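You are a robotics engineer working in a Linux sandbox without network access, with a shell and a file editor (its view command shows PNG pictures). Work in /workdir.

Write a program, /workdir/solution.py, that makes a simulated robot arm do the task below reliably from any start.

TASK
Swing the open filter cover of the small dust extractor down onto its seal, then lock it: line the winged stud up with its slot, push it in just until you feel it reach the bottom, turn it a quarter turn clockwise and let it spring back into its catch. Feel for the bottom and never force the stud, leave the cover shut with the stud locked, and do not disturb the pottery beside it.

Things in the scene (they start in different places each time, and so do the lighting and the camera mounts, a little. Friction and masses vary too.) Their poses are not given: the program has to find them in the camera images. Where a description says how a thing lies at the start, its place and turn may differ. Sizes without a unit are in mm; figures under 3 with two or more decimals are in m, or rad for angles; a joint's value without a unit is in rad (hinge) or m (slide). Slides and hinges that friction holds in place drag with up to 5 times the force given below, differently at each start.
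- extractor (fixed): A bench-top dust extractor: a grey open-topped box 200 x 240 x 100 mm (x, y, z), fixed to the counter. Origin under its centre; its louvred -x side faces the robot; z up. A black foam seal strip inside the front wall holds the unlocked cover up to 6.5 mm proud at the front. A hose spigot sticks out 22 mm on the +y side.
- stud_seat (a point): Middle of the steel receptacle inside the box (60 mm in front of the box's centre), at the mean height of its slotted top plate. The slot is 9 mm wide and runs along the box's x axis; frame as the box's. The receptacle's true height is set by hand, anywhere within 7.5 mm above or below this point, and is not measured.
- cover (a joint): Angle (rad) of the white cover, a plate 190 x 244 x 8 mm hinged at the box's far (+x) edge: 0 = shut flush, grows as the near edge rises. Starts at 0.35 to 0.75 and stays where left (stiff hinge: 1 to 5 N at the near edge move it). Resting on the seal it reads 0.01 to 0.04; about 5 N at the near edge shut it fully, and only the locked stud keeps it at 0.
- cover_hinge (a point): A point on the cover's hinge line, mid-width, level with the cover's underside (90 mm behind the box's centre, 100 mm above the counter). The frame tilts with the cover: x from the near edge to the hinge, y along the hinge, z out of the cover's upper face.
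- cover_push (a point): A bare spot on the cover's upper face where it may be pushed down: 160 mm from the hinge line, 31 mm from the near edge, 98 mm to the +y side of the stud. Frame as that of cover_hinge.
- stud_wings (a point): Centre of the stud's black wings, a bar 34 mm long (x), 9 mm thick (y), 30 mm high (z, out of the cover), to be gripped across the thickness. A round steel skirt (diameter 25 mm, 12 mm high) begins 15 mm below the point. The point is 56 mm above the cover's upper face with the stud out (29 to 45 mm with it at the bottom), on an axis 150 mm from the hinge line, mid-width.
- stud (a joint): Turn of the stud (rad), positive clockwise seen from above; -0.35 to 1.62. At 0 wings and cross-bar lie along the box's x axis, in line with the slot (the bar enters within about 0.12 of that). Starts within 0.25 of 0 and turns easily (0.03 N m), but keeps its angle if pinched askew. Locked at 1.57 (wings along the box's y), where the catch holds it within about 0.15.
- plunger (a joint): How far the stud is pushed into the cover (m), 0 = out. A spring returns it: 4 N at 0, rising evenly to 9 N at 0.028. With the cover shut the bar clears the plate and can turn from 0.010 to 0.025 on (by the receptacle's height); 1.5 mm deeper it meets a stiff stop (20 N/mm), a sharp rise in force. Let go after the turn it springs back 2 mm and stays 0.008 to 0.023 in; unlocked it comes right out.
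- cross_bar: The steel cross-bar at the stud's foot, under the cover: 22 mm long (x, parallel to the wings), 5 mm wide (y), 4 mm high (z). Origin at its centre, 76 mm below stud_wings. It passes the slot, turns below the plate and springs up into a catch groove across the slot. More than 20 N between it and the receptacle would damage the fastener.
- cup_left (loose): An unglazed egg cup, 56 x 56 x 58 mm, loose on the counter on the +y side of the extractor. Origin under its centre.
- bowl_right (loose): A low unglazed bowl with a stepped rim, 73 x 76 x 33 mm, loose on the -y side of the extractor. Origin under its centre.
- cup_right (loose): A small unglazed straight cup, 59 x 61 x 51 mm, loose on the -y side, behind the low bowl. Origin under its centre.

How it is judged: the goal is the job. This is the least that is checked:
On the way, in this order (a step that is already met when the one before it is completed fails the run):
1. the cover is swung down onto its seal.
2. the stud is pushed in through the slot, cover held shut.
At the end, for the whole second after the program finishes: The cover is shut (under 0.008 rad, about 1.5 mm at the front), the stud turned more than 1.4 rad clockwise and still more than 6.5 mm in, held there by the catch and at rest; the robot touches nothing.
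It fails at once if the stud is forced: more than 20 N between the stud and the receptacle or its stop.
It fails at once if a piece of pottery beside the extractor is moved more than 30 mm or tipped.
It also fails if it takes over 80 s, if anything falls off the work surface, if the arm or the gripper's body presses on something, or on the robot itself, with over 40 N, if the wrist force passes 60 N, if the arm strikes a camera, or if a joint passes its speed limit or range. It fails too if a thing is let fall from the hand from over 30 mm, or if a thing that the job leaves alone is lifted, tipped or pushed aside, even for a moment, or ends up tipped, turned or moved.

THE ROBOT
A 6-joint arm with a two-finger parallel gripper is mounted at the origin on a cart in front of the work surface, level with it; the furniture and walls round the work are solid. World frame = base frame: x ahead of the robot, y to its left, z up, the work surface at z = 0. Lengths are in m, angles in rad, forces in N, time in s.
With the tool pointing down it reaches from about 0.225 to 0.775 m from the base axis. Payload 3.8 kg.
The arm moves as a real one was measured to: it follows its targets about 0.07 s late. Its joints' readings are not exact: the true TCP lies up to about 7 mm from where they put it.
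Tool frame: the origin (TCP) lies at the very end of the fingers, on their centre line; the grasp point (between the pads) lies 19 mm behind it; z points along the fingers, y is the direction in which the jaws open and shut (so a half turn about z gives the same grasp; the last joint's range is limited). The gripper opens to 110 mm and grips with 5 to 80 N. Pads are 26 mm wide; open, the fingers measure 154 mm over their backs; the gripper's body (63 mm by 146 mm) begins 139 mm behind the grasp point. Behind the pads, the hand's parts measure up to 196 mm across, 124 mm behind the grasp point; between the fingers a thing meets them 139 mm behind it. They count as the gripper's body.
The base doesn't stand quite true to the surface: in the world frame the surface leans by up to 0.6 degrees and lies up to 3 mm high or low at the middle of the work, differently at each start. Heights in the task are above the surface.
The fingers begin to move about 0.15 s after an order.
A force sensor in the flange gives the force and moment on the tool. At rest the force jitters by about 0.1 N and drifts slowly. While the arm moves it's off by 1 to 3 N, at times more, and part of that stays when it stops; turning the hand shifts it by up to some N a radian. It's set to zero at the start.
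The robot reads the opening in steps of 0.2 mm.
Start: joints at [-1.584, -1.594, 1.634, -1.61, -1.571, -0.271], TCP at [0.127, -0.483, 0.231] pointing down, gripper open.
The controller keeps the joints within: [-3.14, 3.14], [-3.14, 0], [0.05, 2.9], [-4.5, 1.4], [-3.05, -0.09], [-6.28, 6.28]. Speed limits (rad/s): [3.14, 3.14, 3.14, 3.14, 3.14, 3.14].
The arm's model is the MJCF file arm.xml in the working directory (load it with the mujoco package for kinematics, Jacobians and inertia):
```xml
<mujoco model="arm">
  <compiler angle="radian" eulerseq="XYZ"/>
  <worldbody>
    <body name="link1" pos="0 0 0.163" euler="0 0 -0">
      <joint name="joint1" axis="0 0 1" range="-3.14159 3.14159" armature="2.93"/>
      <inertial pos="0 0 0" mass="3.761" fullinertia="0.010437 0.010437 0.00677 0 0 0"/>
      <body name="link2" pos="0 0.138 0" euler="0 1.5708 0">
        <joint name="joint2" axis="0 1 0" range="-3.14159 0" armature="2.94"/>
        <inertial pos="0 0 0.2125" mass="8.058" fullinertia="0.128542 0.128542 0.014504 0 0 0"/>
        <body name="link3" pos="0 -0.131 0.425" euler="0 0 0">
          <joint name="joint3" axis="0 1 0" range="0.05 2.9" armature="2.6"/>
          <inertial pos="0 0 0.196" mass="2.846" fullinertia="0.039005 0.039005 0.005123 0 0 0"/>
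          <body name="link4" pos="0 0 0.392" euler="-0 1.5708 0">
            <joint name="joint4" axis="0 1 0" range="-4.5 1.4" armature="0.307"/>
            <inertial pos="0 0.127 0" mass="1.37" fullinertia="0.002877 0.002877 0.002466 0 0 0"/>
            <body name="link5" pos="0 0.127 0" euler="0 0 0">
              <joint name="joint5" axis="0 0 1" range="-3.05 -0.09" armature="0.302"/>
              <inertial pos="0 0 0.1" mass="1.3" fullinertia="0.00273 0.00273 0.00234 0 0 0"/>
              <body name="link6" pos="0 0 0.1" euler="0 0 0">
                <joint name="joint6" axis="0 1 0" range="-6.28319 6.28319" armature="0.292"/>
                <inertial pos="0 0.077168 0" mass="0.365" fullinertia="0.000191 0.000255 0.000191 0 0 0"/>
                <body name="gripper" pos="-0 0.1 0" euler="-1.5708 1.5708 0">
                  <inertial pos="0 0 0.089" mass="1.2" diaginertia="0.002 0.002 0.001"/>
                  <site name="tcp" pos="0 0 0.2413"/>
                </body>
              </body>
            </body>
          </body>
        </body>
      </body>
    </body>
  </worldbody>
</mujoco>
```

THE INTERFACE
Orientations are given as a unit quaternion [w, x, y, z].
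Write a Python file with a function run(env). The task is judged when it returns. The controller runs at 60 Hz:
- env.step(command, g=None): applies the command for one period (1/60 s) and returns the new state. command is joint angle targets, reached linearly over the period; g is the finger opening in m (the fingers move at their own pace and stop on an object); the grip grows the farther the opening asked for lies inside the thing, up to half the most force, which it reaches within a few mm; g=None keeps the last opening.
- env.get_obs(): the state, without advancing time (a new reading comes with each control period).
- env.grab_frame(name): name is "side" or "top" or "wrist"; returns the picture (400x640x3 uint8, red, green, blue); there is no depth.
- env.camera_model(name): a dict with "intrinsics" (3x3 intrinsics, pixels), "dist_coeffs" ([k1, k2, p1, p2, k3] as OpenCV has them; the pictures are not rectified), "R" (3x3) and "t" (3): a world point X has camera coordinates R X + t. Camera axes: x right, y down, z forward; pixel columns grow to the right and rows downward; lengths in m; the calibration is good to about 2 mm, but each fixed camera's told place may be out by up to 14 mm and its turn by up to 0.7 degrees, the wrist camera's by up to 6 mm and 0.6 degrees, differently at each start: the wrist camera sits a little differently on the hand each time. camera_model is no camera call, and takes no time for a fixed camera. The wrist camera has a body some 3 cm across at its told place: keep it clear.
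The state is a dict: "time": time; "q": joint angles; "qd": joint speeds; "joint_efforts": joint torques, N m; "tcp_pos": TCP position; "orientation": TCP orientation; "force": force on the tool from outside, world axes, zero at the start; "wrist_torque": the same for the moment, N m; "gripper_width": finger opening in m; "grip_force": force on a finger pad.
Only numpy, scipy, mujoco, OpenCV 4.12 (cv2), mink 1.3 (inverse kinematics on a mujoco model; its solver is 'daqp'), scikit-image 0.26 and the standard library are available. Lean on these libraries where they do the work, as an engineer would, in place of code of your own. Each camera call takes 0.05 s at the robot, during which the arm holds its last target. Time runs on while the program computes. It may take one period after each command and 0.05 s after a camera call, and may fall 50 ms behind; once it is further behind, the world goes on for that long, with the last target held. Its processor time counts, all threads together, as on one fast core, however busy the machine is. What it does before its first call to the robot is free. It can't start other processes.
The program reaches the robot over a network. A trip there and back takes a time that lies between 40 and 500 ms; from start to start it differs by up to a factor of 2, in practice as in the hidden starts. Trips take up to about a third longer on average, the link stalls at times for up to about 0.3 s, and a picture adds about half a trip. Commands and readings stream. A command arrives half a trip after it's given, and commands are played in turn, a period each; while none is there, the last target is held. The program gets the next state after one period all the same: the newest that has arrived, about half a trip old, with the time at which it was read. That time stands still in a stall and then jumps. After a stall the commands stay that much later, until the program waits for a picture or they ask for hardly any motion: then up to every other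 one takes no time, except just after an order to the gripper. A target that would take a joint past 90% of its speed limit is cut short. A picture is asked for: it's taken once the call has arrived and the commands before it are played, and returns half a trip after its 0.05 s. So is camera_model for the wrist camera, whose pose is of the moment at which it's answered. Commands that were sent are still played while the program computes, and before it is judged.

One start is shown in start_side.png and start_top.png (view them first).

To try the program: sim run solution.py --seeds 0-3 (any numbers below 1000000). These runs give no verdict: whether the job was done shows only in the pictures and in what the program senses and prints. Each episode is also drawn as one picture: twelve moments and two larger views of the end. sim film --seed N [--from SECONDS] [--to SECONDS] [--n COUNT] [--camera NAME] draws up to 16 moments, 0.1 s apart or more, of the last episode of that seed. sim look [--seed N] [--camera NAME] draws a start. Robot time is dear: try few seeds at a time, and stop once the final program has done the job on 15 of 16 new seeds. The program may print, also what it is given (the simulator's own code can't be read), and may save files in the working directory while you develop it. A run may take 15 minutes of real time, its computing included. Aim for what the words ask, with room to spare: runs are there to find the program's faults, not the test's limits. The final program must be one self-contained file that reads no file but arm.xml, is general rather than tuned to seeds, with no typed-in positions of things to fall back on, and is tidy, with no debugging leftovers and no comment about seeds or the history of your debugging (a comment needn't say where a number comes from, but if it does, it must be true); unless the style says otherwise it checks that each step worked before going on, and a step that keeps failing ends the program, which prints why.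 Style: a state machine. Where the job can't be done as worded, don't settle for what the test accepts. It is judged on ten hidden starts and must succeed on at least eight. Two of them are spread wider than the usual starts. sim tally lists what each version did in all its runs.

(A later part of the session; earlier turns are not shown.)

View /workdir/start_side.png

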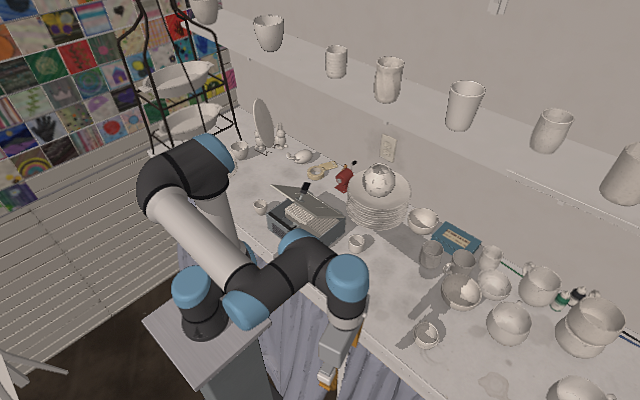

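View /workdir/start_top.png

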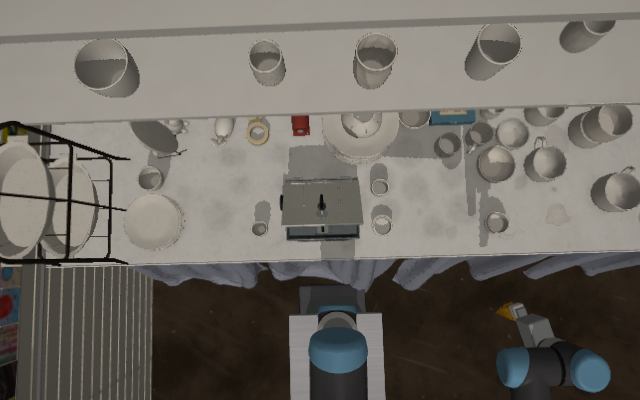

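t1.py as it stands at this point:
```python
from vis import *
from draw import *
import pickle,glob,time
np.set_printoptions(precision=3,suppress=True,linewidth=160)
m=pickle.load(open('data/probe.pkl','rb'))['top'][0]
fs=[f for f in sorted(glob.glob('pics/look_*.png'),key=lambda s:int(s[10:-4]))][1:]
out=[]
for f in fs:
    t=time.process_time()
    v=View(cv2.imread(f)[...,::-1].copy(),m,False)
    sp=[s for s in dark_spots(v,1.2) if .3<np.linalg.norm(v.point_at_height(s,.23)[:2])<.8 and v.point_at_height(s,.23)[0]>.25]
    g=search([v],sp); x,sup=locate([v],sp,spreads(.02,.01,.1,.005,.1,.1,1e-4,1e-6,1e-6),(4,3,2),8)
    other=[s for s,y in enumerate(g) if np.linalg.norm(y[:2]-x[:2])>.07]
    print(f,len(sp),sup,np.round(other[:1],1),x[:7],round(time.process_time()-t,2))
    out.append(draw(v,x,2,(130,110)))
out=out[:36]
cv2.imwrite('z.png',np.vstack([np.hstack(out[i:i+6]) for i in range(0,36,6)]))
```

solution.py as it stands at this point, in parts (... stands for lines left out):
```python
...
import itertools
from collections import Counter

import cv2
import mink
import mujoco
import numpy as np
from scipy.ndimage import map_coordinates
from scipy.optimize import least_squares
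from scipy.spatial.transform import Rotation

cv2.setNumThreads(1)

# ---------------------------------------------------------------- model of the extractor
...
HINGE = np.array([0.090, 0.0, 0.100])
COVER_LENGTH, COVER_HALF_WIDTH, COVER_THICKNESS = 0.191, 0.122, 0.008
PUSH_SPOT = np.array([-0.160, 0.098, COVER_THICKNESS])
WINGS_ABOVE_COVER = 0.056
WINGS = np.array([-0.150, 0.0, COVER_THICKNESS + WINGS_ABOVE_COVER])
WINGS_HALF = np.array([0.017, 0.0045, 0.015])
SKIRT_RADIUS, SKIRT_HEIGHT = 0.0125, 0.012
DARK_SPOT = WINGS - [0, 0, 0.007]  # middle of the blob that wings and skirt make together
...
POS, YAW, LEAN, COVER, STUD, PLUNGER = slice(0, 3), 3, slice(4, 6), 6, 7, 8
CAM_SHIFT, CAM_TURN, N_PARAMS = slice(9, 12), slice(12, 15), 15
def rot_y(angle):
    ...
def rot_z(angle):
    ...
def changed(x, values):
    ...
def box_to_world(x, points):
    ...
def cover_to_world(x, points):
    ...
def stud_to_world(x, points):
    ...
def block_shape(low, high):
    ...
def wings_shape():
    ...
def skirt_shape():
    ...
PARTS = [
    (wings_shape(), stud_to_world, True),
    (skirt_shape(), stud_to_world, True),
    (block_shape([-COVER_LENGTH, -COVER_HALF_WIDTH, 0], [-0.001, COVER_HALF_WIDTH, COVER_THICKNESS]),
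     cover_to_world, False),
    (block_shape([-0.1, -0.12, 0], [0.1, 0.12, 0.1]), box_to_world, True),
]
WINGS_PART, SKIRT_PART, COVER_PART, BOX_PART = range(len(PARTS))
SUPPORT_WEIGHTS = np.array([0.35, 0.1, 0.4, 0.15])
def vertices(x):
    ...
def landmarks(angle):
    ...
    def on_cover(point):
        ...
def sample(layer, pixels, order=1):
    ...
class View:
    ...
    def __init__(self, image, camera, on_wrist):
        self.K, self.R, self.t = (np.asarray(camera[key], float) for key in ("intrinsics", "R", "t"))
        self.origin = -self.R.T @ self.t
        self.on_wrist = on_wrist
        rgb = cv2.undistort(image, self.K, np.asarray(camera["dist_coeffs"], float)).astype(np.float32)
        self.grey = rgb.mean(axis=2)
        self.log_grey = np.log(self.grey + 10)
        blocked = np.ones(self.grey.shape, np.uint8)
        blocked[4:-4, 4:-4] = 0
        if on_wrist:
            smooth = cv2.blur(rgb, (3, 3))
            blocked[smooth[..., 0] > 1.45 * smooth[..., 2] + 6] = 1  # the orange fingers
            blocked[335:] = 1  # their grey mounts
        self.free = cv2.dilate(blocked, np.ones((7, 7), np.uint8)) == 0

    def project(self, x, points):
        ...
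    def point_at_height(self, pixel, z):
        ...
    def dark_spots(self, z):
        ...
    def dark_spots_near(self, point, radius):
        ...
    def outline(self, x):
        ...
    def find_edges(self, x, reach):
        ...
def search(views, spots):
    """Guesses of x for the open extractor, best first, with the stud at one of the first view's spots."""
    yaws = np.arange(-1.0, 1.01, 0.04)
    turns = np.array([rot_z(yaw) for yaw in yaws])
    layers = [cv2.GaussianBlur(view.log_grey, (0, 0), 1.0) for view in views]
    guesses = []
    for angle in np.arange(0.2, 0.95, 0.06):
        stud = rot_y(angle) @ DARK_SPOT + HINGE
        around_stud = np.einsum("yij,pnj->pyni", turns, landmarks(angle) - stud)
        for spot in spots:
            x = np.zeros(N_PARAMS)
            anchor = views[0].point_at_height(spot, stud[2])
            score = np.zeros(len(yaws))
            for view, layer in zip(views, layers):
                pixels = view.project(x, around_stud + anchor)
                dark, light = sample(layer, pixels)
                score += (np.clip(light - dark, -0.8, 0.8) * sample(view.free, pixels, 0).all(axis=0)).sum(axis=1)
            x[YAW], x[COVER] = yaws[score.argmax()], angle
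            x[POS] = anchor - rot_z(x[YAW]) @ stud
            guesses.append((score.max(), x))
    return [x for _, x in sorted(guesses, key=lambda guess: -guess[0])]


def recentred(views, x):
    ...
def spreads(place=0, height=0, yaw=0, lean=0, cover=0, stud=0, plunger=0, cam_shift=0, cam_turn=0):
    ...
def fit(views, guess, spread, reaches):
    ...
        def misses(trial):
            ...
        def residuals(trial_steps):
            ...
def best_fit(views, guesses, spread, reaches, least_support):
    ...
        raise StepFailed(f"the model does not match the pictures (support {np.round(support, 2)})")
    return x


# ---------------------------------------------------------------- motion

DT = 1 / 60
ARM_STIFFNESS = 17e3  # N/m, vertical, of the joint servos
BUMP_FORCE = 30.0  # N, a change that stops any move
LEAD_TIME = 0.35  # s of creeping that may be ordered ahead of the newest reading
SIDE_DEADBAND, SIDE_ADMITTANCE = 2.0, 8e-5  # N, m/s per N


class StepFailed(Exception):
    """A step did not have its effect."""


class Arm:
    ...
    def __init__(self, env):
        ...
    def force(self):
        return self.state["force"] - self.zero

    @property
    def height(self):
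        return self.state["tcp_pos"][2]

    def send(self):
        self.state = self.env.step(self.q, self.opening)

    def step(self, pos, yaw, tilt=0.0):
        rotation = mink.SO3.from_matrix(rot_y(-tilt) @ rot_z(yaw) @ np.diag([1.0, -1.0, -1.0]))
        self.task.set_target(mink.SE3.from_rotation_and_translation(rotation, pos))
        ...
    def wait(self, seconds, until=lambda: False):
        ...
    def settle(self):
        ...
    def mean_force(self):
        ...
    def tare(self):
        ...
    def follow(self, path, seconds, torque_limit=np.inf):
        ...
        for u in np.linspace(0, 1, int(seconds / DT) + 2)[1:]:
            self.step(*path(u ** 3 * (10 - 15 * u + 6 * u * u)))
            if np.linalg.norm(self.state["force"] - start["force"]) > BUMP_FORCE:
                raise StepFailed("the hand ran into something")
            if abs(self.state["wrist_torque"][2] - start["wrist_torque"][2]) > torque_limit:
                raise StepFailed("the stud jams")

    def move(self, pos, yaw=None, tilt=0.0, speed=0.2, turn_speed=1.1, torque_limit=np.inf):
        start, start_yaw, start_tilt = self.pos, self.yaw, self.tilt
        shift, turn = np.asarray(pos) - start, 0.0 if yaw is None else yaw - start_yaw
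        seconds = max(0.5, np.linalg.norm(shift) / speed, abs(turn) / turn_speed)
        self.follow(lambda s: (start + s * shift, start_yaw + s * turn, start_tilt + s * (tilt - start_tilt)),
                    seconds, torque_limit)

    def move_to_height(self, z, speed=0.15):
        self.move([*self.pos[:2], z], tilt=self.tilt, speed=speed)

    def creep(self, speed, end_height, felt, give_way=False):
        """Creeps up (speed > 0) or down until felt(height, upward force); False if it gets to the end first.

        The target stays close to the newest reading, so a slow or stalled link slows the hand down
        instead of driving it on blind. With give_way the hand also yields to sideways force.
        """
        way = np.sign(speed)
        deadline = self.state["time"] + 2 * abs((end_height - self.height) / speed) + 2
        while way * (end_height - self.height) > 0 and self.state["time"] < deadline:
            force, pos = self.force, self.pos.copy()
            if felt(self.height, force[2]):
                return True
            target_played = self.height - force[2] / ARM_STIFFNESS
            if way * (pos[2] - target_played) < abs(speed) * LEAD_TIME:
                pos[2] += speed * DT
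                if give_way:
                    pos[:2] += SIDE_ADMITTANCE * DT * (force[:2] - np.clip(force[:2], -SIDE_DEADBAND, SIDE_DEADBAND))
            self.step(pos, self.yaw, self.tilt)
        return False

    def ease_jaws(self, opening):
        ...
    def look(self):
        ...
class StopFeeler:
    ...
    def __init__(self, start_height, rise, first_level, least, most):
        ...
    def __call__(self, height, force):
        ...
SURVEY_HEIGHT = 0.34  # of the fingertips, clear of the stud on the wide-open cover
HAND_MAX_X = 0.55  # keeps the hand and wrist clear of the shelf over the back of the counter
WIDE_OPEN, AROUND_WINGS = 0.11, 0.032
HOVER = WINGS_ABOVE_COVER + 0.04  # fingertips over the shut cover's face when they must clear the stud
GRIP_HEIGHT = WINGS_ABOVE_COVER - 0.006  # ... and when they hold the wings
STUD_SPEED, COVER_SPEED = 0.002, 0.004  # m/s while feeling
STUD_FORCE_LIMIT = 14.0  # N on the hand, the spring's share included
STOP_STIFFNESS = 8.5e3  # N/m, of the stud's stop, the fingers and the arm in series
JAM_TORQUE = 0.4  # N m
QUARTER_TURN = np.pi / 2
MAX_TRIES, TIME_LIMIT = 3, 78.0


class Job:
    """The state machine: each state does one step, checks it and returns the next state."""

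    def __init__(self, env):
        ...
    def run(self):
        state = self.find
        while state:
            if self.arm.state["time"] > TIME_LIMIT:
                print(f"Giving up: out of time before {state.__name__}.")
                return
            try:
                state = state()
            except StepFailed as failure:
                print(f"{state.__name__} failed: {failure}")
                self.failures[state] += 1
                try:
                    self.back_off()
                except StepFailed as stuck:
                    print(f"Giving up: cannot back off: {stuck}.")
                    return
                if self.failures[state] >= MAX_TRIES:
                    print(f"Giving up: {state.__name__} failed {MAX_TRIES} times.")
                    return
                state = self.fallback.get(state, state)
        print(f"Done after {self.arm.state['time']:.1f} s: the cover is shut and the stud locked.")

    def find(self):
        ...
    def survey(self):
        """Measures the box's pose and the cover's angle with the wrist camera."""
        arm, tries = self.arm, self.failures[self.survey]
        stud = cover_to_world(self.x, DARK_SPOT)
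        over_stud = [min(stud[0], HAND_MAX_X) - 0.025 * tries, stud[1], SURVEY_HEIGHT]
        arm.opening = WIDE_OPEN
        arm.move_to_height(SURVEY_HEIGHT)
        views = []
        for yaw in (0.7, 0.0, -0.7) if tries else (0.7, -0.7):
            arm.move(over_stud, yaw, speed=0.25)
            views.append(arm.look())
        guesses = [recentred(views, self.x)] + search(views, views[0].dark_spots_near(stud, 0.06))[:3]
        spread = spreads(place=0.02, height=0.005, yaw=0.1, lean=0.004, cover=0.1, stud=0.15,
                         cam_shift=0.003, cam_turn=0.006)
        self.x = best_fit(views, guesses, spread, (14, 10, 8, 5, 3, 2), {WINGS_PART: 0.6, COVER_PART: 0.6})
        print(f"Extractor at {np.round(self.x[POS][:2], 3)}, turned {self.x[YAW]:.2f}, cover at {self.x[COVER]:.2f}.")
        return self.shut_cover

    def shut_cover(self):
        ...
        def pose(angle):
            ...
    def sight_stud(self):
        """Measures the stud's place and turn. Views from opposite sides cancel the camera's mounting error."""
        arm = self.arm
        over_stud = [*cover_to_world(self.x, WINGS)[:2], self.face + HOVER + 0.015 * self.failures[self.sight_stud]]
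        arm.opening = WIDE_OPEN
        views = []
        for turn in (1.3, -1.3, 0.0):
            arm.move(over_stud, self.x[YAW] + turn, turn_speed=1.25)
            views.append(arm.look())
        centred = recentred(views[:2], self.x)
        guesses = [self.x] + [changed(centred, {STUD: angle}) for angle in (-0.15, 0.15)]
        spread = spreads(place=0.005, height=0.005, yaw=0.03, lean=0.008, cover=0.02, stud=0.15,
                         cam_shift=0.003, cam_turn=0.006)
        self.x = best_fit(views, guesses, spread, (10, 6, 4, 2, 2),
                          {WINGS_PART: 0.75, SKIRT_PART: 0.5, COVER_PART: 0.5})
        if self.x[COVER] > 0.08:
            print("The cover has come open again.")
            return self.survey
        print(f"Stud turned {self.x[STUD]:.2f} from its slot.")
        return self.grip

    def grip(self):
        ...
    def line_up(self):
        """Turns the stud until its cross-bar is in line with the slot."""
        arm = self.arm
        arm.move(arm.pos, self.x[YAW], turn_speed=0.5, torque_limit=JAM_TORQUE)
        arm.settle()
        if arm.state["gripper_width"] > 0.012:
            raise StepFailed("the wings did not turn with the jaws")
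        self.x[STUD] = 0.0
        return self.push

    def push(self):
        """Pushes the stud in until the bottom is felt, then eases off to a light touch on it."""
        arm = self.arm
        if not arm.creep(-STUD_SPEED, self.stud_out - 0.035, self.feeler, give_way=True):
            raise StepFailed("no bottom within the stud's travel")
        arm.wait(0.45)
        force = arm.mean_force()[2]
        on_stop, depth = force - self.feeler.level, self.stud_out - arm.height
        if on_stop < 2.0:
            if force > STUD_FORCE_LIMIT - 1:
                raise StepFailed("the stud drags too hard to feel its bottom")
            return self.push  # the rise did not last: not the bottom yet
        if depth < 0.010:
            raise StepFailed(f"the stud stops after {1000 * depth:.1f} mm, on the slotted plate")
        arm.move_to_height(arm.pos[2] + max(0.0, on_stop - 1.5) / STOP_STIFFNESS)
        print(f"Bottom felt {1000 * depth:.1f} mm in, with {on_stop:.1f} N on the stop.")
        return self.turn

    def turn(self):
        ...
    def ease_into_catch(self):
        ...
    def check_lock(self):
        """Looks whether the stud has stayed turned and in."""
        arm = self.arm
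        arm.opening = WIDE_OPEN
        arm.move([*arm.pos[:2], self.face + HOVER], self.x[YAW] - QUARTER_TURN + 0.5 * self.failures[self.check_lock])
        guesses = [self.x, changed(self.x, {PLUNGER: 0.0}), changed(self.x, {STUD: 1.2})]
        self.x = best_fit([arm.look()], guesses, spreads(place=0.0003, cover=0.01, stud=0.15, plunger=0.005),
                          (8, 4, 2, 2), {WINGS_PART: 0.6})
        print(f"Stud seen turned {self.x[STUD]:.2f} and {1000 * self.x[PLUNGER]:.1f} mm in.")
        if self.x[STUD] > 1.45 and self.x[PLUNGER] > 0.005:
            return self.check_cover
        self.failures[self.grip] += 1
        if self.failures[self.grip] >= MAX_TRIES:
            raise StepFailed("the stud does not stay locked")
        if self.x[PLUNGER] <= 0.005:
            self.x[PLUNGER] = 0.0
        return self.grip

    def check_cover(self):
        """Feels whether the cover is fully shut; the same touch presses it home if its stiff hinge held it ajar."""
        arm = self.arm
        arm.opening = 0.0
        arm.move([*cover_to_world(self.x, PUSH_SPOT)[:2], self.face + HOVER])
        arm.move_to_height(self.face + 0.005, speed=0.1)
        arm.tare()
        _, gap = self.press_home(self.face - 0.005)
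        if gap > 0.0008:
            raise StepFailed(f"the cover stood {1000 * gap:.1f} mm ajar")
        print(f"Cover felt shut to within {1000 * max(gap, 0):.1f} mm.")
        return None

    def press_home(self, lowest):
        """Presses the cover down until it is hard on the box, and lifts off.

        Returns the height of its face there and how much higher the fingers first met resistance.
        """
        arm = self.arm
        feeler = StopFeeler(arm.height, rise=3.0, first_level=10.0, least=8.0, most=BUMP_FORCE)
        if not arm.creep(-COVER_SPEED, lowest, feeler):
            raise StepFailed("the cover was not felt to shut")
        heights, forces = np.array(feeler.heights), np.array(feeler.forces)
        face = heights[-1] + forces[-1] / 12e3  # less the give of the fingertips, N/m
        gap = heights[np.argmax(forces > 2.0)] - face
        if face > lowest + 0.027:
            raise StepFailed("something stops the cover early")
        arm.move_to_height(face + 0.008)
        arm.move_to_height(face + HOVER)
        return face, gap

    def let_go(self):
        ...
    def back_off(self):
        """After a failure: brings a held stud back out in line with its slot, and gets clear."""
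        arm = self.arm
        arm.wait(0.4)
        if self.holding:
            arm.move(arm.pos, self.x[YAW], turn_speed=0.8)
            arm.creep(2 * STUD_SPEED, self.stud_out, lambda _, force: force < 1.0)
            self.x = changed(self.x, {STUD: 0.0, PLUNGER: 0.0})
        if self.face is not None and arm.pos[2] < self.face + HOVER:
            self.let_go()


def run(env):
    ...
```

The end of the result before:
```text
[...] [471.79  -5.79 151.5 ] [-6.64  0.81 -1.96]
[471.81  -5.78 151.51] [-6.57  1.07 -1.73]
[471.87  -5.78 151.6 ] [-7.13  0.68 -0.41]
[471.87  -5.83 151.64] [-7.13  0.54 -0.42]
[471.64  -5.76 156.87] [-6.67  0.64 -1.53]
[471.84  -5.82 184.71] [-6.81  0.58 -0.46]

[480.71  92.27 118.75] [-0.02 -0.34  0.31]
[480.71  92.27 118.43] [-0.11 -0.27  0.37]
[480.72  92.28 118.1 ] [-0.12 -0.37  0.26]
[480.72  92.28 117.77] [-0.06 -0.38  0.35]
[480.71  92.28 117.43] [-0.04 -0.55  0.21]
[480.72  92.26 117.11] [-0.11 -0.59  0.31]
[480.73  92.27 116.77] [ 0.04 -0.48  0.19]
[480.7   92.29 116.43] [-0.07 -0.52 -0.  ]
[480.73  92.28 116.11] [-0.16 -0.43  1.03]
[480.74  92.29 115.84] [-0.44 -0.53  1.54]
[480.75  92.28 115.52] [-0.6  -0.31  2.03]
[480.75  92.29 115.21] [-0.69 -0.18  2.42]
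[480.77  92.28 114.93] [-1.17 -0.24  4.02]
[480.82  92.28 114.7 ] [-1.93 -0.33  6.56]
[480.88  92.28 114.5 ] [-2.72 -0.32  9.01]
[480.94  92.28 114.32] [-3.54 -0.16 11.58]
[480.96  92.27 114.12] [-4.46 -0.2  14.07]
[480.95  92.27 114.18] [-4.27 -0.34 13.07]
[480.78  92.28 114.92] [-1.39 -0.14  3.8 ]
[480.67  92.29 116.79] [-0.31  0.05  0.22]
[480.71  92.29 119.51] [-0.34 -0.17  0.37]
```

```bash
cd /workdir; python - <<'E'
s=open('solution.py').read()
def R(a,b):
    global s
    assert s.count(a)==1,a
    s=s.replace(a,b)
R("felt, give_way=False):","felt, side_force=None):")
R("With give_way the hand also yields to sideways force.","Given a side_force, the hand drifts sideways until it feels that.")
R("""                if give_way:
                    pos[:2] += SIDE_ADMITTANCE * DT * (force[:2] - np.clip(force[:2], -SIDE_DEADBAND, SIDE_DEADBAND))
""","""                if side_force is not None:
                    excess = (force - side_force)[:2]
                    pos[:2] += SIDE_ADMITTANCE * DT * (excess - np.clip(excess, -SIDE_DEADBAND, SIDE_DEADBAND))
""")
R("SIDE_DEADBAND, SIDE_ADMITTANCE = 2.0, 8e-5","SIDE_DEADBAND, SIDE_ADMITTANCE = 1.0, 8e-5")
R("        if not arm.creep(-STUD_SPEED, self.stud_out - 0.035, self.feeler, give_way=True):","""        side_force = rot_z(self.x[YAW]) @ [HOLD_SHUT_FORCE, 0, 0]
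        if not arm.creep(-STUD_SPEED, self.stud_out - 0.035, self.feeler, side_force):""")
R("STOP_STIFFNESS =","HOLD_SHUT_FORCE = 5.0  # N on the wings, away from the hinge: helps the spring hold the cover down on its seal\nSTOP_STIFFNESS =")
R("self.x[YAW] + turn, turn_speed=1.25)","self.x[YAW] + turn)")
R("turn_speed=1.1,","turn_speed=1.05,")
R("gap = heights[np.argmax(forces > 2.0)] - face","gap = np.min(heights[uniform_filter1d(forces, 5) < 0.7], initial=heights[0]) - face")
R("import map_coordinates","import map_coordinates, uniform_filter1d")
R("if gap > 0.0008:","if gap > 0.0006:")
R("""            blocked[smooth[..., 0] > 1.45 * smooth[..., 2] + 6] = 1  # the orange fingers
""","""            warmth = (smooth[..., 0] + 10) / (smooth[..., 2] + 10)
            blocked[warmth > 1.3 * np.median(warmth[self.grey > self.grey.mean()])] = 1  # the orange fingers
""")
R("        self.x[STUD] = 0.0\n","        self.x = changed(self.x, {STUD: 0.0})\n")
R("            self.x[PLUNGER] = 0.0\n","            self.x = changed(self.x, {PLUNGER: 0.0})\n")
open('solution.py','w').write(s)
E
python - <<'E'
from solution import *
import pickle,glob
out=[]
for f in sorted(glob.glob('data/[rs]_*')):
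    D=pickle.load(open(f,'rb'));row=[]
    for k in(1,2,3,5):
        v=View(D['frames'][k][1],D['cams'][k],True);im=cv2.undistort(D['frames'][k][1],v.K,D['cams'][k]['dist_coeffs'])[...,::-1].copy();im[~v.free,0]=255;row.append(im[::2,::2])
    out.append(np.hstack(row))
cv2.imwrite('z.png',np.vstack(out))
E
cat solution.py log.py > dev.py; sim run dev.py --seeds 6; sim run dev.py --seeds 119; python t8.py 2
```

View /workdir/z.png

```text
seed 6: ran (58.09 s, 2.07 s of it while the program computed)
  peaks (forces smoothed over 0.04 s; joint_speed as a share of its limit): {'wrist_N': 17.45, 'joint_speed': 0.74}
  printed:
    Extractor at [ 0.531 -0.017], turned -0.20, cover at 0.74.
    Cover shut, its face at z = 0.1154.
    Stud turned 0.07 from its slot.
    Bottom felt 17.9 mm in, with 5.5 N on the stop.
    The catch holds the stud after 3.7 mm of spring-back.
    Stud seen turned 1.57 and 13.7 mm in.
    check_cover failed: the cover stood 0.7 mm ajar
    Cover felt shut to within 0.0 mm.
    Done after 56.6 s: the cover is shut and the stud locked.
    data/s_01303.pkl find@0.0 survey@0.0 shut_cover@6.2 sight_stud@16.0 grip@22.3 line_up@25.5 push@26.2 turn@37.2 ease_into_catch@40.4 check_lock@44.4 check_cover@44.9 back_off@50.4 check_cover@51.9
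seed 6 drawn, picture: /workdir/pics/film_14_6.png
1 run
seed 119: ran (57.07 s, 2.22 s of it while the program computed)
  peaks (forces smoothed over 0.04 s; joint_speed as a share of its limit): {'wrist_N': 14.96, 'joint_speed': 0.74}
  printed:
    Extractor at [0.6   0.081], turned -0.56, cover at 0.63.
    Cover shut, its face at z = 0.1144.
    Stud turned -0.22 from its slot.
    Bottom felt 20.0 mm in, with 3.9 N on the stop.
    The catch holds the stud after 3.8 mm of spring-back.
    Stud seen turned 1.57 and 14.5 mm in.
    Cover felt shut to within 0.2 mm.
    Done after 55.6 s: the cover is shut and the stud locked.
    data/s_05035.pkl find@0.0 survey@0.0 shut_cover@6.6 sight_stud@16.9 grip@22.9 line_up@26.3 push@27.1 turn@42.4 ease_into_catch@45.6 check_lock@49.5 check_cover@50.0
seed 119 drawn, picture: /workdir/pics/film_15_119.png
1 run
s_01303.pkl qd 2.32 j6@16.7 stall 0.03 hinge 1.1 peak 16.5 grip [0.03 0.36 0.13] push max [ 3.8   1.1  11.87] turn tz 0.16 fz 7.4..8.9 held-free [ 5.79 -0.95 -2.28]
     [1.   0.75 1.   1.  ] [0.97 0.92 0.93 0.91] [0.97 0.93 0.98 0.4 ] [0.97 1.   0.96 0.  ]
s_05035.pkl qd 2.31 j6@17.5 stall 0.11 hinge 0.5 peak 13.2 grip [ 0.23  0.63 -0.18] push max [ 2.91  1.41 10.2 ] turn tz 0.13 fz 7.3..8.9 held-free [ 5.18 -1.4  -1.66]
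     [0.77 0.38 1.   1.  ] [0.96 0.89 0.96 0.57] [0.96 0.97 0.88 0.68] [0.97 1.   0.92 0.09]
```

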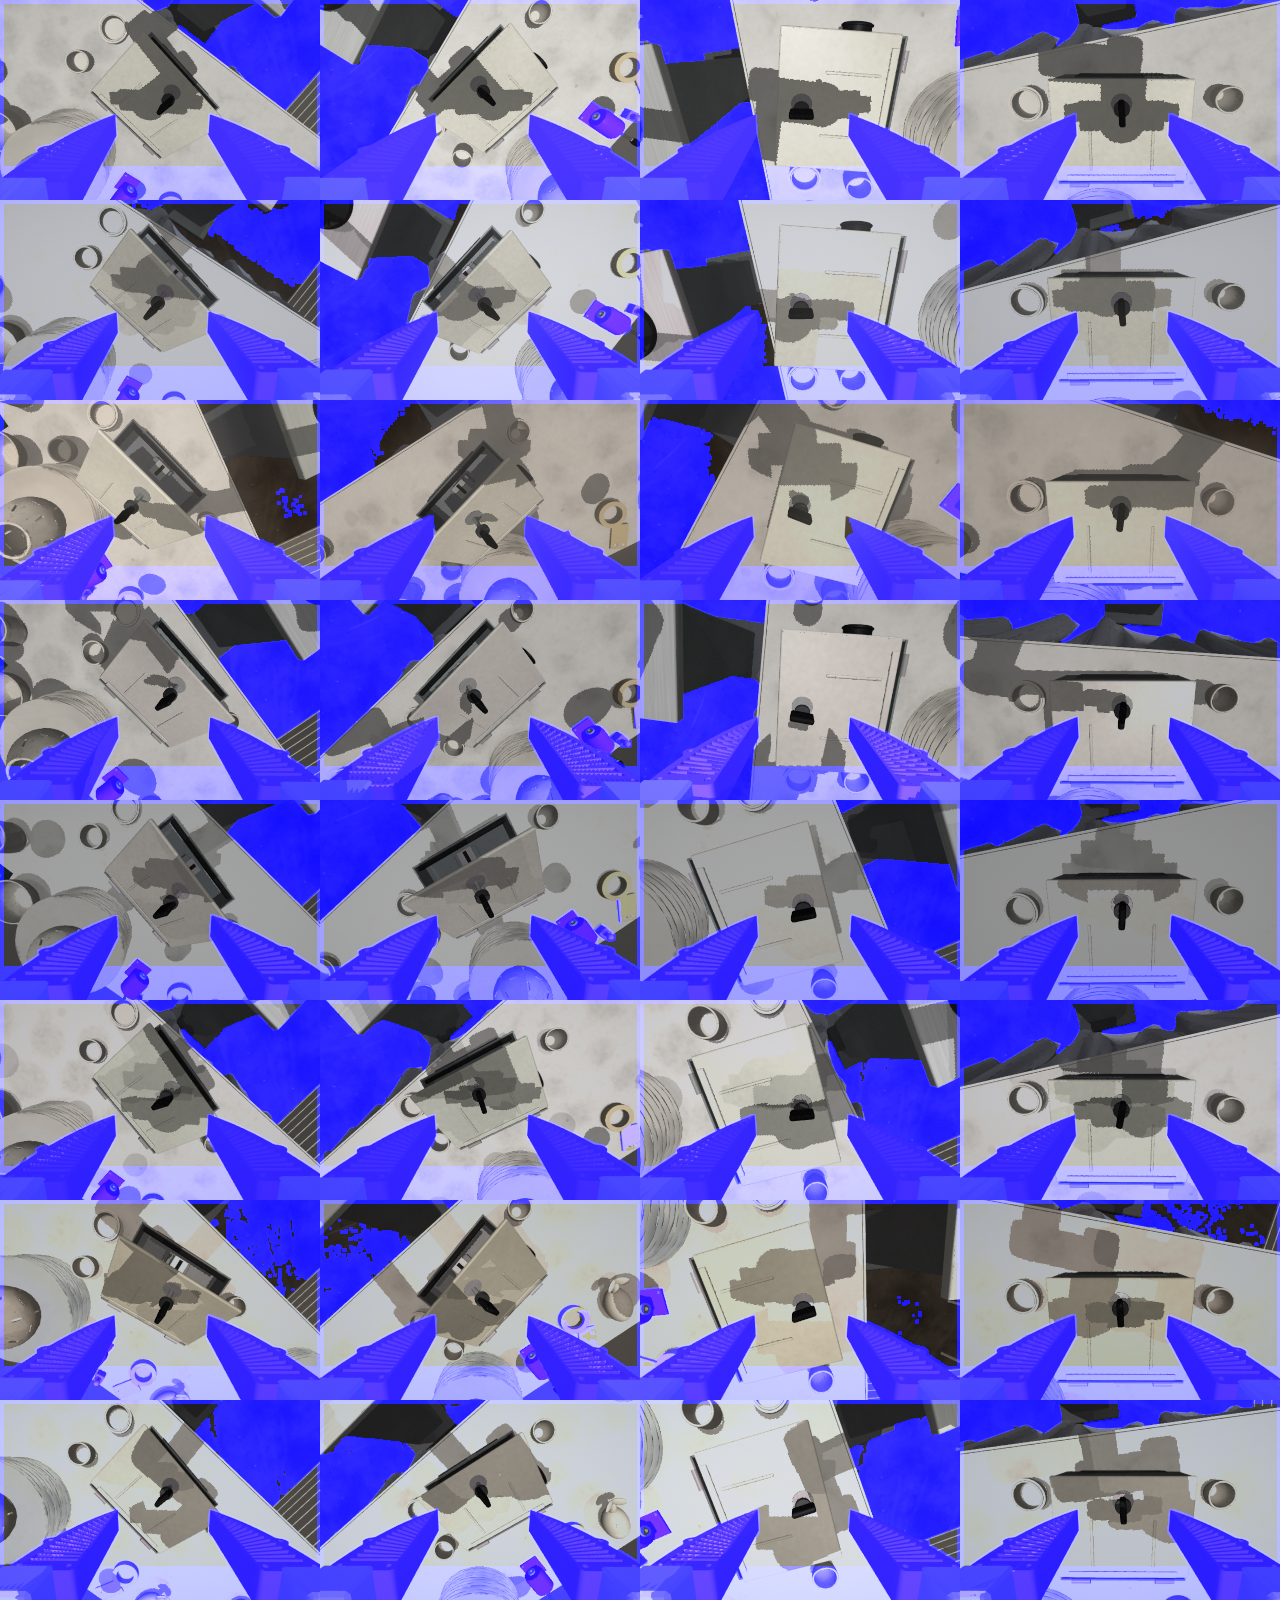

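```bash
cd /workdir; cat > t9.py <<'E'
import pickle,numpy as np,sys
np.set_printoptions(precision=2,suppress=True,linewidth=200)
D=pickle.load(open(sys.argv[1],'rb'));L=D['log'];M=D['notes']['marks']+[('end',len(L),0)]
F=np.array([l[2]['force'] for l in L]);P=np.array([l[2]['tcp_pos'] for l in L])*1e3
m={a[0]:(a[1],b[1]) for a,b in list(zip(M,M[1:]))[::-1]}
for n,k,g,sp,re,x in D['notes']['fits']:print(np.round(x[:9]*1e3))
def show(a,b,f0,n,lim=1e9):
    print(' '.join('%.2f:%.1f'%(P[i:i+n,2].mean(),F[i:i+n,2].mean()-f0[2]) for i in range(a,b,n) if P[i,2]<lim))
a,b=m['shut_cover'];show(a,b,F[b-5:b].mean(0),4,124);print()
a,b=m['grip'];f0=F[b-45:b-35].mean(0);a,b=m['push']
for i in range(a,b,30):print(P[i:i+30].mean(0),F[i:i+30].mean(0)-f0)
show(b-150,b,f0,4);print();show(*m['ease_into_catch'],f0,8,170);print()
a,b=m['check_cover'];show(a,b,F[b-5:b].mean(0),4,119)
E
python t9.py data/s_01303.pkl; python t9.py data/s_05035.pkl; sim film --seed 119 --from 4 --to 14 --n 12
```

```text
[ 527.  -22.    2. -177.   -0.    1.  781.   -5.    0.]
[ 531.  -17.    4. -199.   -4.   -3.  744.   59.    0.]
[ 529.  -18.    7. -195.   -1.    8.    5.   73.    0.]
[ 529.  -17.    7. -195.   -1.    8.   -4. 1569.   14.]
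123.76:1.5 123.50:1.4 123.23:1.6 122.95:1.5 122.68:1.4 122.41:1.3 122.16:1.2 121.87:1.1 121.61:1.2 121.34:0.9 121.09:1.2 120.81:1.0 120.53:1.1 120.28:1.4 120.02:1.5 119.76:1.8 119.51:2.0 119.26:2.4 119.01:2.8 118.75:3.0 118.50:3.4 118.26:3.7 117.98:3.9 117.73:4.0 117.48:4.2 117.23:4.6 116.95:5.0 116.70:5.3 116.45:5.5 116.20:5.9 115.95:6.1 115.70:6.5 115.45:6.8 115.18:7.0 114.94:7.5 114.67:8.0 114.48:10.0 114.32:12.2 114.16:14.3 114.03:16.1 114.08:15.3 114.53:8.3 115.54:0.2 117.50:-0.8 119.89:-0.6 121.85:-0.6 123.01:-0.7 123.41:-0.9 124.43:-2.2

[471.9   -5.79 165.27] [0.03 0.94 1.65]
[471.86  -5.78 164.49] [0.15 0.91 3.33]
[471.79  -5.77 163.54] [0.75 0.77 3.65]
[471.74  -5.77 162.59] [1.09 0.72 3.8 ]
[471.7   -5.76 161.63] [1.6  0.69 3.82]
[471.65  -5.76 160.67] [1.82 0.46 3.8 ]
[471.61  -5.76 159.69] [2.1  0.42 4.04]
[471.58  -5.75 158.72] [2.36 0.54 4.32]
[471.56  -5.75 157.75] [2.47 0.41 4.61]
[471.53  -5.74 156.78] [2.65 0.49 4.84]
[471.51  -5.74 155.8 ] [2.54 0.55 4.97]
[471.48  -5.73 154.84] [2.53 0.53 5.03]
[471.46  -5.73 153.91] [2.72 0.52 5.33]
[471.44  -5.73 152.98] [3.02 0.61 5.45]
[471.43  -5.72 152.08] [3.07 0.45 5.72]
[471.42  -5.71 151.17] [3.33 0.35 6.11]
[471.41  -5.71 150.26] [3.64 0.44 6.16]
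[471.41  -5.7  149.39] [3.34 0.4  6.12]
[471.4   -5.7  148.54] [3.32 0.47 6.09]
[471.42  -5.7  147.78] [2.71 0.66 8.2 ]
[471.47  -5.71 147.51] [ 1.61  0.95 11.6 ]
[471.45  -5.71 147.59] [ 1.93  0.82 10.43]
149.87:6.3 149.77:6.1 149.64:6.1 149.52:6.0 149.40:6.1 149.31:6.2 149.19:6.2 149.07:6.2 148.96:6.2 148.84:6.2 148.72:6.1 148.63:6.1 148.50:6.0 148.38:5.9 148.30:6.1 148.18:6.2 148.05:6.0 147.94:6.1 147.85:6.7 147.78:7.7 147.72:8.7 147.65:9.7 147.59:10.7 147.51:11.6 147.50:11.6 147.51:11.6 147.51:11.5 147.52:11.6 147.49:11.5 147.51:11.7 147.51:11.7 147.50:11.6 147.51:11.6 147.52:11.4 147.55:11.1 147.60:10.5 147.65:9.4 147.73:8.6

147.76:8.3 147.76:8.3 147.79:7.8 147.95:6.2 148.18:5.8 148.44:5.7 148.71:5.7 148.98:5.6 149.24:5.5 149.50:5.5 149.76:5.5 150.02:5.3 150.29:5.3 150.56:5.2 150.83:5.1 151.08:4.9 151.33:4.2 151.45:0.7 151.50:-2.5 151.50:-2.5 151.49:-2.5 151.49:-2.5 151.51:-1.1 151.33:-0.6 151.29:-0.5 151.30:-0.5 151.30:-0.4 151.31:-0.4 153.49:-1.8 166.60:-1.8

118.88:-0.1 118.62:0.1 118.34:0.1 118.09:0.1 117.82:-0.1 117.55:0.1 117.27:0.1 117.01:0.2 116.74:-0.0 116.48:-0.0 116.22:-0.1 115.95:-0.1 115.71:1.0 115.48:1.5 115.24:1.8 115.01:2.6 114.82:4.6 114.64:6.5 114.48:8.4 114.35:10.4 114.18:12.2 114.08:13.9 114.20:11.8 114.76:3.9 116.03:-1.0 118.03:-0.9
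[ 594.   97.    0. -533.    1.    1.  690.  -46.    0.]
[ 600.   81.    5. -560.    8.   -3.  630. -239.    0.]
[ 597.   82.    4. -558.    5.   -3.   -2. -225.    0.]
[ 597.   82.    4. -558.    5.   -3.  -14. 1568.   15.]
123.68:0.6 123.40:0.4 123.13:0.3 122.86:0.4 122.60:0.6 122.34:0.4 122.06:0.4 121.81:0.3 121.53:0.3 121.26:0.6 121.00:0.6 120.73:0.6 120.47:0.7 120.23:0.7 119.97:1.0 119.72:1.3 119.47:1.5 119.23:1.7 118.96:1.8 118.72:2.1 118.49:2.4 118.22:2.5 117.96:2.7 117.74:3.0 117.48:3.3 117.24:3.5 116.98:3.8 116.73:3.9 116.49:4.3 116.24:4.3 115.99:4.6 115.73:4.6 115.50:4.7 115.24:5.3 115.00:5.6 114.76:5.8 114.53:6.1 114.25:6.2 114.00:6.3 113.76:7.6 113.63:9.1 113.46:10.3 113.29:11.8 113.18:13.0 113.21:12.4 113.67:7.7 114.77:1.6 116.63:-0.2 118.89:-0.7 120.88:-0.7 122.07:-0.5 122.46:-1.1 123.41:-2.3

[545.72 113.19 164.31] [-1.22  1.17  1.31]
[545.68 113.24 163.59] [-1.04  0.93  3.11]
[545.61 113.29 162.63] [-0.3   0.61  3.56]
[545.55 113.33 161.68] [0.1  0.3  4.02]
[545.5  113.37 160.74] [0.3  0.13 4.15]
[545.45 113.41 159.78] [ 0.83 -0.02  4.1 ]
[545.41 113.44 158.84] [ 1.25 -0.1   4.29]
[545.38 113.47 157.94] [ 1.27 -0.25  4.38]
[545.36 113.49 157.09] [ 1.58 -0.26  4.49]
[545.34 113.51 156.27] [ 1.87 -0.48  4.73]
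[545.31 113.53 155.46] [ 2.02 -0.43  4.9 ]
[545.3  113.56 154.67] [ 2.15 -0.38  5.03]
[545.28 113.58 153.91] [ 2.28 -0.37  5.08]
[545.27 113.59 153.26] [ 2.37 -0.42  5.17]
[545.26 113.62 152.54] [ 2.47 -0.63  5.39]
[545.25 113.63 151.84] [ 2.44 -0.77  5.59]
[545.24 113.65 151.13] [ 2.45 -0.83  5.78]
[545.24 113.67 150.42] [ 2.37 -1.02  5.94]
[545.23 113.68 149.73] [ 2.16 -1.04  5.85]
[545.21 113.69 149.08] [ 2.28 -0.95  5.81]
[545.2  113.71 148.47] [ 2.33 -0.82  5.85]
[545.19 113.72 147.88] [ 2.36 -0.88  5.78]
[545.19 113.73 147.32] [ 2.41 -0.93  5.84]
[545.18 113.74 146.78] [ 2.47 -0.94  5.91]
[545.17 113.75 146.26] [ 2.43 -0.95  5.97]
[545.17 113.76 145.76] [ 2.59 -0.95  6.06]
[545.17 113.76 145.27] [ 2.65 -0.93  6.04]
[545.15 113.78 144.79] [ 2.54 -0.9   6.4 ]
[545.2  113.79 144.45] [ 1.75 -0.98  9.01]
[545.21 113.8  144.38] [ 1.43 -0.91  9.95]
[545.2  113.81 144.48] [ 1.88 -0.88  8.67]
145.68:6.1 145.63:6.2 145.57:6.0 145.49:6.0 145.42:6.0 145.37:6.0 145.30:6.0 145.24:6.0 145.17:6.1 145.12:6.1 145.06:6.3 144.97:6.2 144.93:6.2 144.85:6.2 144.78:6.2 144.72:6.2 144.64:6.5 144.61:7.0 144.58:7.5 144.54:8.2 144.49:8.5 144.46:8.9 144.44:9.3 144.38:9.8 144.38:9.9 144.37:9.9 144.38:10.0 144.38:9.9 144.38:9.9 144.38:9.9 144.39:10.0 144.39:10.0 144.39:9.9 144.40:9.8 144.41:9.6 144.43:9.2 144.48:8.7 144.51:8.4

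144.51:7.8 144.52:7.8 144.55:7.3 144.70:6.0 144.93:5.7 145.20:5.7 145.44:5.7 145.71:5.6 145.97:5.5 146.24:5.5 146.50:5.5 146.77:5.4 147.03:5.2 147.29:5.2 147.55:5.0 147.82:4.9 148.09:4.9 148.22:2.3 148.28:-0.6 148.28:-1.6 148.28:-1.4 148.27:-1.4 148.28:-1.0 148.12:-0.5 147.97:-0.7 147.98:-0.8 150.02:-2.0 163.06:-1.9

118.69:0.4 118.44:0.7 118.15:0.5 117.91:0.6 117.63:0.6 117.37:0.5 117.11:0.3 116.82:0.5 116.56:0.5 116.31:0.4 116.05:0.4 115.77:0.4 115.49:0.3 115.25:0.3 114.97:0.4 114.70:0.2 114.42:0.2 114.18:0.1 113.89:0.2 113.63:0.1 113.41:1.0 113.20:1.7 113.00:3.2 112.83:4.7 112.69:6.2 112.56:8.0 112.44:9.4 112.29:11.1 112.17:12.7 112.15:12.8 112.47:8.2 113.29:0.7 114.92:-0.3 117.17:-0.1 119.27:-0.0
picture: /workdir/pics/part_0_119.png
```

View /workdir/pics/part_0_119.png

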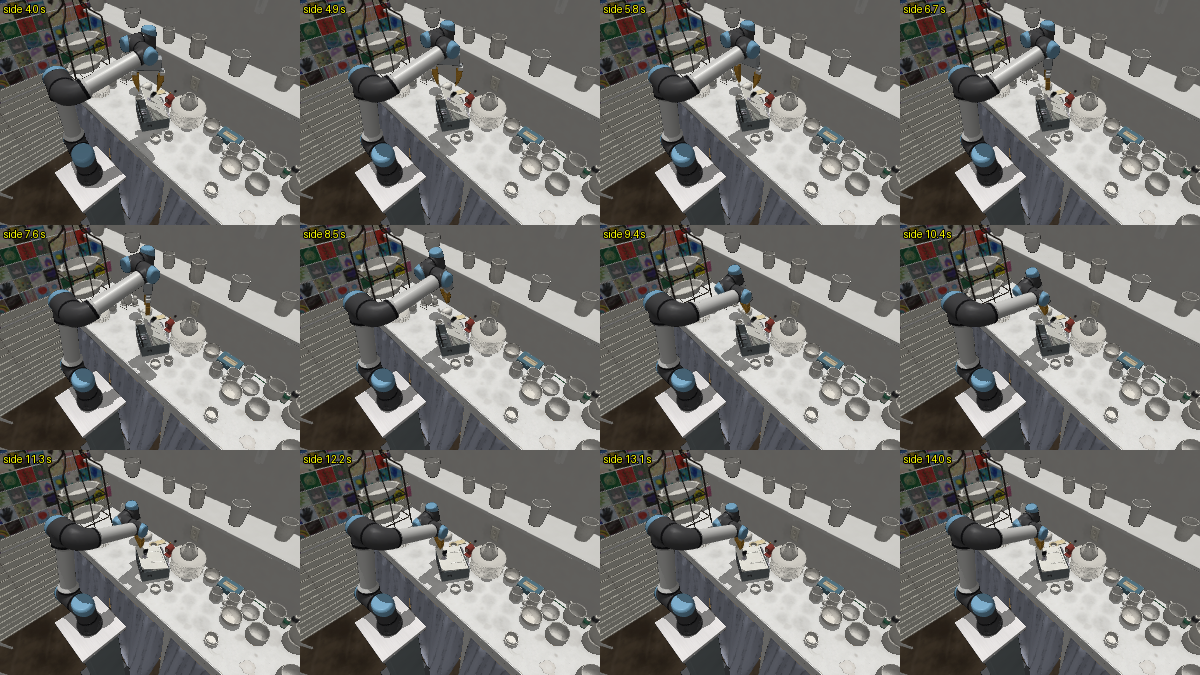

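```bash
cd /workdir; python - <<'E'
s=open('solution.py').read()
def R(a,b):
    global s
    assert s.count(a)==1,a
    s=s.replace(a,b)
R("ARM_STIFFNESS = 17e3  # N/m, vertical, of the joint servos","SERVO_STIFFNESS = 3.5e3  # N m/rad, of the arm as a whole, referred to the shoulder")
R("    def send(self):",'''    @property
    def give(self):
        """How far the servos let the hand rise per newton of upward force."""
        return (self.pos[0] ** 2 + self.pos[1] ** 2) / SERVO_STIFFNESS

    def send(self):''')
R("force[2] / ARM_STIFFNESS","force[2] * self.give")
R("STOP_STIFFNESS = 8.5e3  # N/m, of the stud's stop, the fingers and the arm in series","CONTACT_GIVE = 7.5e-5  # m/N, of the fingers against the stud's stop or the shut cover")
R("max(0.0, on_stop - 1.5) / STOP_STIFFNESS","max(0.0, on_stop - 1.5) * (CONTACT_GIVE + arm.give)")
R("forces[-1] / 12e3  # less the give of the fingertips, N/m","forces[-1] * CONTACT_GIVE")
R("""        arm.opening = WIDE_OPEN
        arm.move_to_height(SURVEY_HEIGHT)
""","""        arm.move_to_height(SURVEY_HEIGHT)
        arm.opening = WIDE_OPEN
""")
R("np.arange(0.2, 0.95, 0.06)","np.arange(0.08, 0.95, 0.06)")
R("self.x[YAW], turn_speed=0.8)","self.x[YAW], turn_speed=0.8, torque_limit=JAM_TORQUE)")
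R("MAX_TRIES, TIME_LIMIT = 3, 78.0","MAX_TRIES = 3\nLAST_START = 73.0  # s, after which no further step is begun")
R("> TIME_LIMIT","> LAST_START")
open('solution.py','w').write(s)
E
cat > t10.py <<'E'
from solution import *
import pickle,glob
m=pickle.load(open('data/probe.pkl','rb'))['top'][0]
for f in sorted(glob.glob('pics/look_*.png'),key=lambda s:int(s[10:-4]))[1:]:
    class Env:
        grab_frame=lambda s,n:cv2.imread(f)[...,::-1].copy()
        camera_model=lambda s,n:m
    j=Job.__new__(Job);j.env=Env();j.find();print(f[10:-4],np.round(j.x[[0,1,3,6]],2),end='; ')
E
OMP_NUM_THREADS=1 python t10.py; echo
cat > inj1.py <<'E'

_lu=Job.line_up
def line_up(self):
    if not self.failures: self.x=changed(self.x,{YAW:self.x[YAW]+.27})
    n=_lu(self)
    if not self.failures: self.x=changed(self.x,{YAW:self.x[YAW]-.27})
    return n
Job.line_up=line_up
E
cat > inj2.py <<'E'

_t=Job.turn
def turn(self):
    self.arm.move(self.arm.pos,self.x[YAW]-(QUARTER_TURN if self.failures else 1.2),turn_speed=.55,torque_limit=JAM_TORQUE);self.arm.wait(.4);return self.ease_into_catch
Job.turn=turn
E
cat solution.py inj1.py log.py > fault1.py; cat solution.py inj2.py log.py > fault2.py; sim run fault1.py --seeds 4; sim run fault2.py --seeds 4
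```

```text
2 [ 0.54 -0.04  0.28  0.79]; 3 [ 0.47 -0.04  0.07  0.51]; 4 [ 0.5   0.01 -0.21  0.36]; 5 [ 0.43  0.02 -0.25  0.61]; 6 [ 0.49  0.15 -0.13  0.44]; 7 [ 0.51 -0.   -0.24  0.8 ]; 8 [ 0.49  0.05 -0.    0.83]; 9 [ 0.52 -0.02  0.02  0.48]; 10 [ 0.46  0.09 -0.13  0.62]; 11 [ 0.46 -0.11 -0.02  0.71]; 12 [0.44 0.16 0.02 0.5 ]; 13 [ 0.5   0.08 -0.27  0.48]; 14 [ 0.53 -0.08 -0.06  0.76]; 15 [ 0.52 -0.    0.14  0.55]; 16 [ 0.5   0.1  -0.1   0.45]; 17 [0.45 0.18 0.22 0.62]; 18 [ 0.52  0.02 -0.04  0.48]; 19 [0.47 0.01 0.02 0.72]; 20 [ 0.47  0.07 -0.31  0.4 ]; 21 [ 0.49 -0.04  0.09  0.51]; 22 [ 0.5  -0.17 -0.07  0.67]; 23 [ 0.5   0.08 -0.13  0.72]; 24 [0.49 0.12 0.23 0.48]; 25 [ 0.53 -0.08 -0.14  0.59]; 26 [ 0.45  0.15 -0.31  0.47]; 27 [ 0.57  0.11 -0.52  0.66]; 28 [ 0.54 -0.08  0.03  0.55]; 29 [ 0.46  0.01 -0.05  0.68]; 30 [ 0.55 -0.06 -0.17  0.66]; 31 [ 0.48 -0.    0.12  0.4 ]; 32 [ 0.51 -0.06 -0.14  0.49]; 33 [ 0.51 -0.11 -0.27  0.33]; 34 [0.49 0.13 0.28 0.32]; 35 [ 0.51 -0.05  0.02  0.45]; 36 [ 0.46 -0.08 -0.15  0.44]; 37 [ 0.42 -0.15 -0.06  0.75]; 
seed 4: ran (69.05 s, 2.58 s of it while the program computed)
  peaks (forces smoothed over 0.04 s; joint_speed as a share of its limit): {'wrist_N': 21.61, 'joint_speed': 0.75}
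  printed:
    Extractor at [0.48  0.002], turned -0.26, cover at 0.59.
    Cover shut, its face at z = 0.1156.
    Stud turned -0.06 from its slot.
    push failed: the stud stops after 4.2 mm, on the slotted plate
    Stud turned -0.01 from its slot.
    Bottom felt 15.5 mm in, with 5.5 N on the stop.
    The catch holds the stud after 3.7 mm of spring-back.
    Stud seen turned 1.56 and 11.2 mm in.
    Cover felt shut to within 0.5 mm.
    Done after 67.6 s: the cover is shut and the stud locked.
    data/s_05363.pkl find@0.0 survey@0.0 shut_cover@6.6 sight_stud@15.5 grip@22.0 line_up@25.4 push@26.2 back_off@29.3 sight_stud@32.8 grip@39.7 line_up@43.2 push@43.9 turn@54.6 ease_into_catch@57.9 check_lock@61.7 check_cover@62.2
seed 4 drawn, picture: /workdir/pics/film_16_4.png
1 run
seed 4: ran (60.76 s, 2.27 s of it while the program computed)
  peaks (forces smoothed over 0.04 s; joint_speed as a share of its limit): {'wrist_N': 21.61, 'joint_speed': 0.75}
  printed:
    Extractor at [0.48  0.002], turned -0.26, cover at 0.59.
    Cover shut, its face at z = 0.1156.
    Stud turned -0.06 from its slot.
    Bottom felt 15.0 mm in, with 5.5 N on the stop.
    The catch holds the stud after 1.7 mm of spring-back.
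    Stud seen turned 1.19 and 14.0 mm in.
    Bottom felt 16.0 mm in, with 6.3 N on the stop.
    The catch holds the stud after 3.7 mm of spring-back.
    Stud seen turned 1.56 and 11.1 mm in.
    Cover felt shut to within 0.2 mm.
    Done after 59.3 s: the cover is shut and the stud locked.
    data/s_05363.pkl find@0.0 survey@0.0 shut_cover@6.6 sight_stud@15.5 grip@22.0 line_up@25.4 push@26.2 turn@36.4 ease_into_catch@39.0 check_lock@41.8 grip@42.7 push@46.0 turn@48.5 ease_into_catch@49.6 check_lock@53.4 check_cover@53.9
seed 4 drawn, picture: /workdir/pics/film_17_4.png
1 run
```

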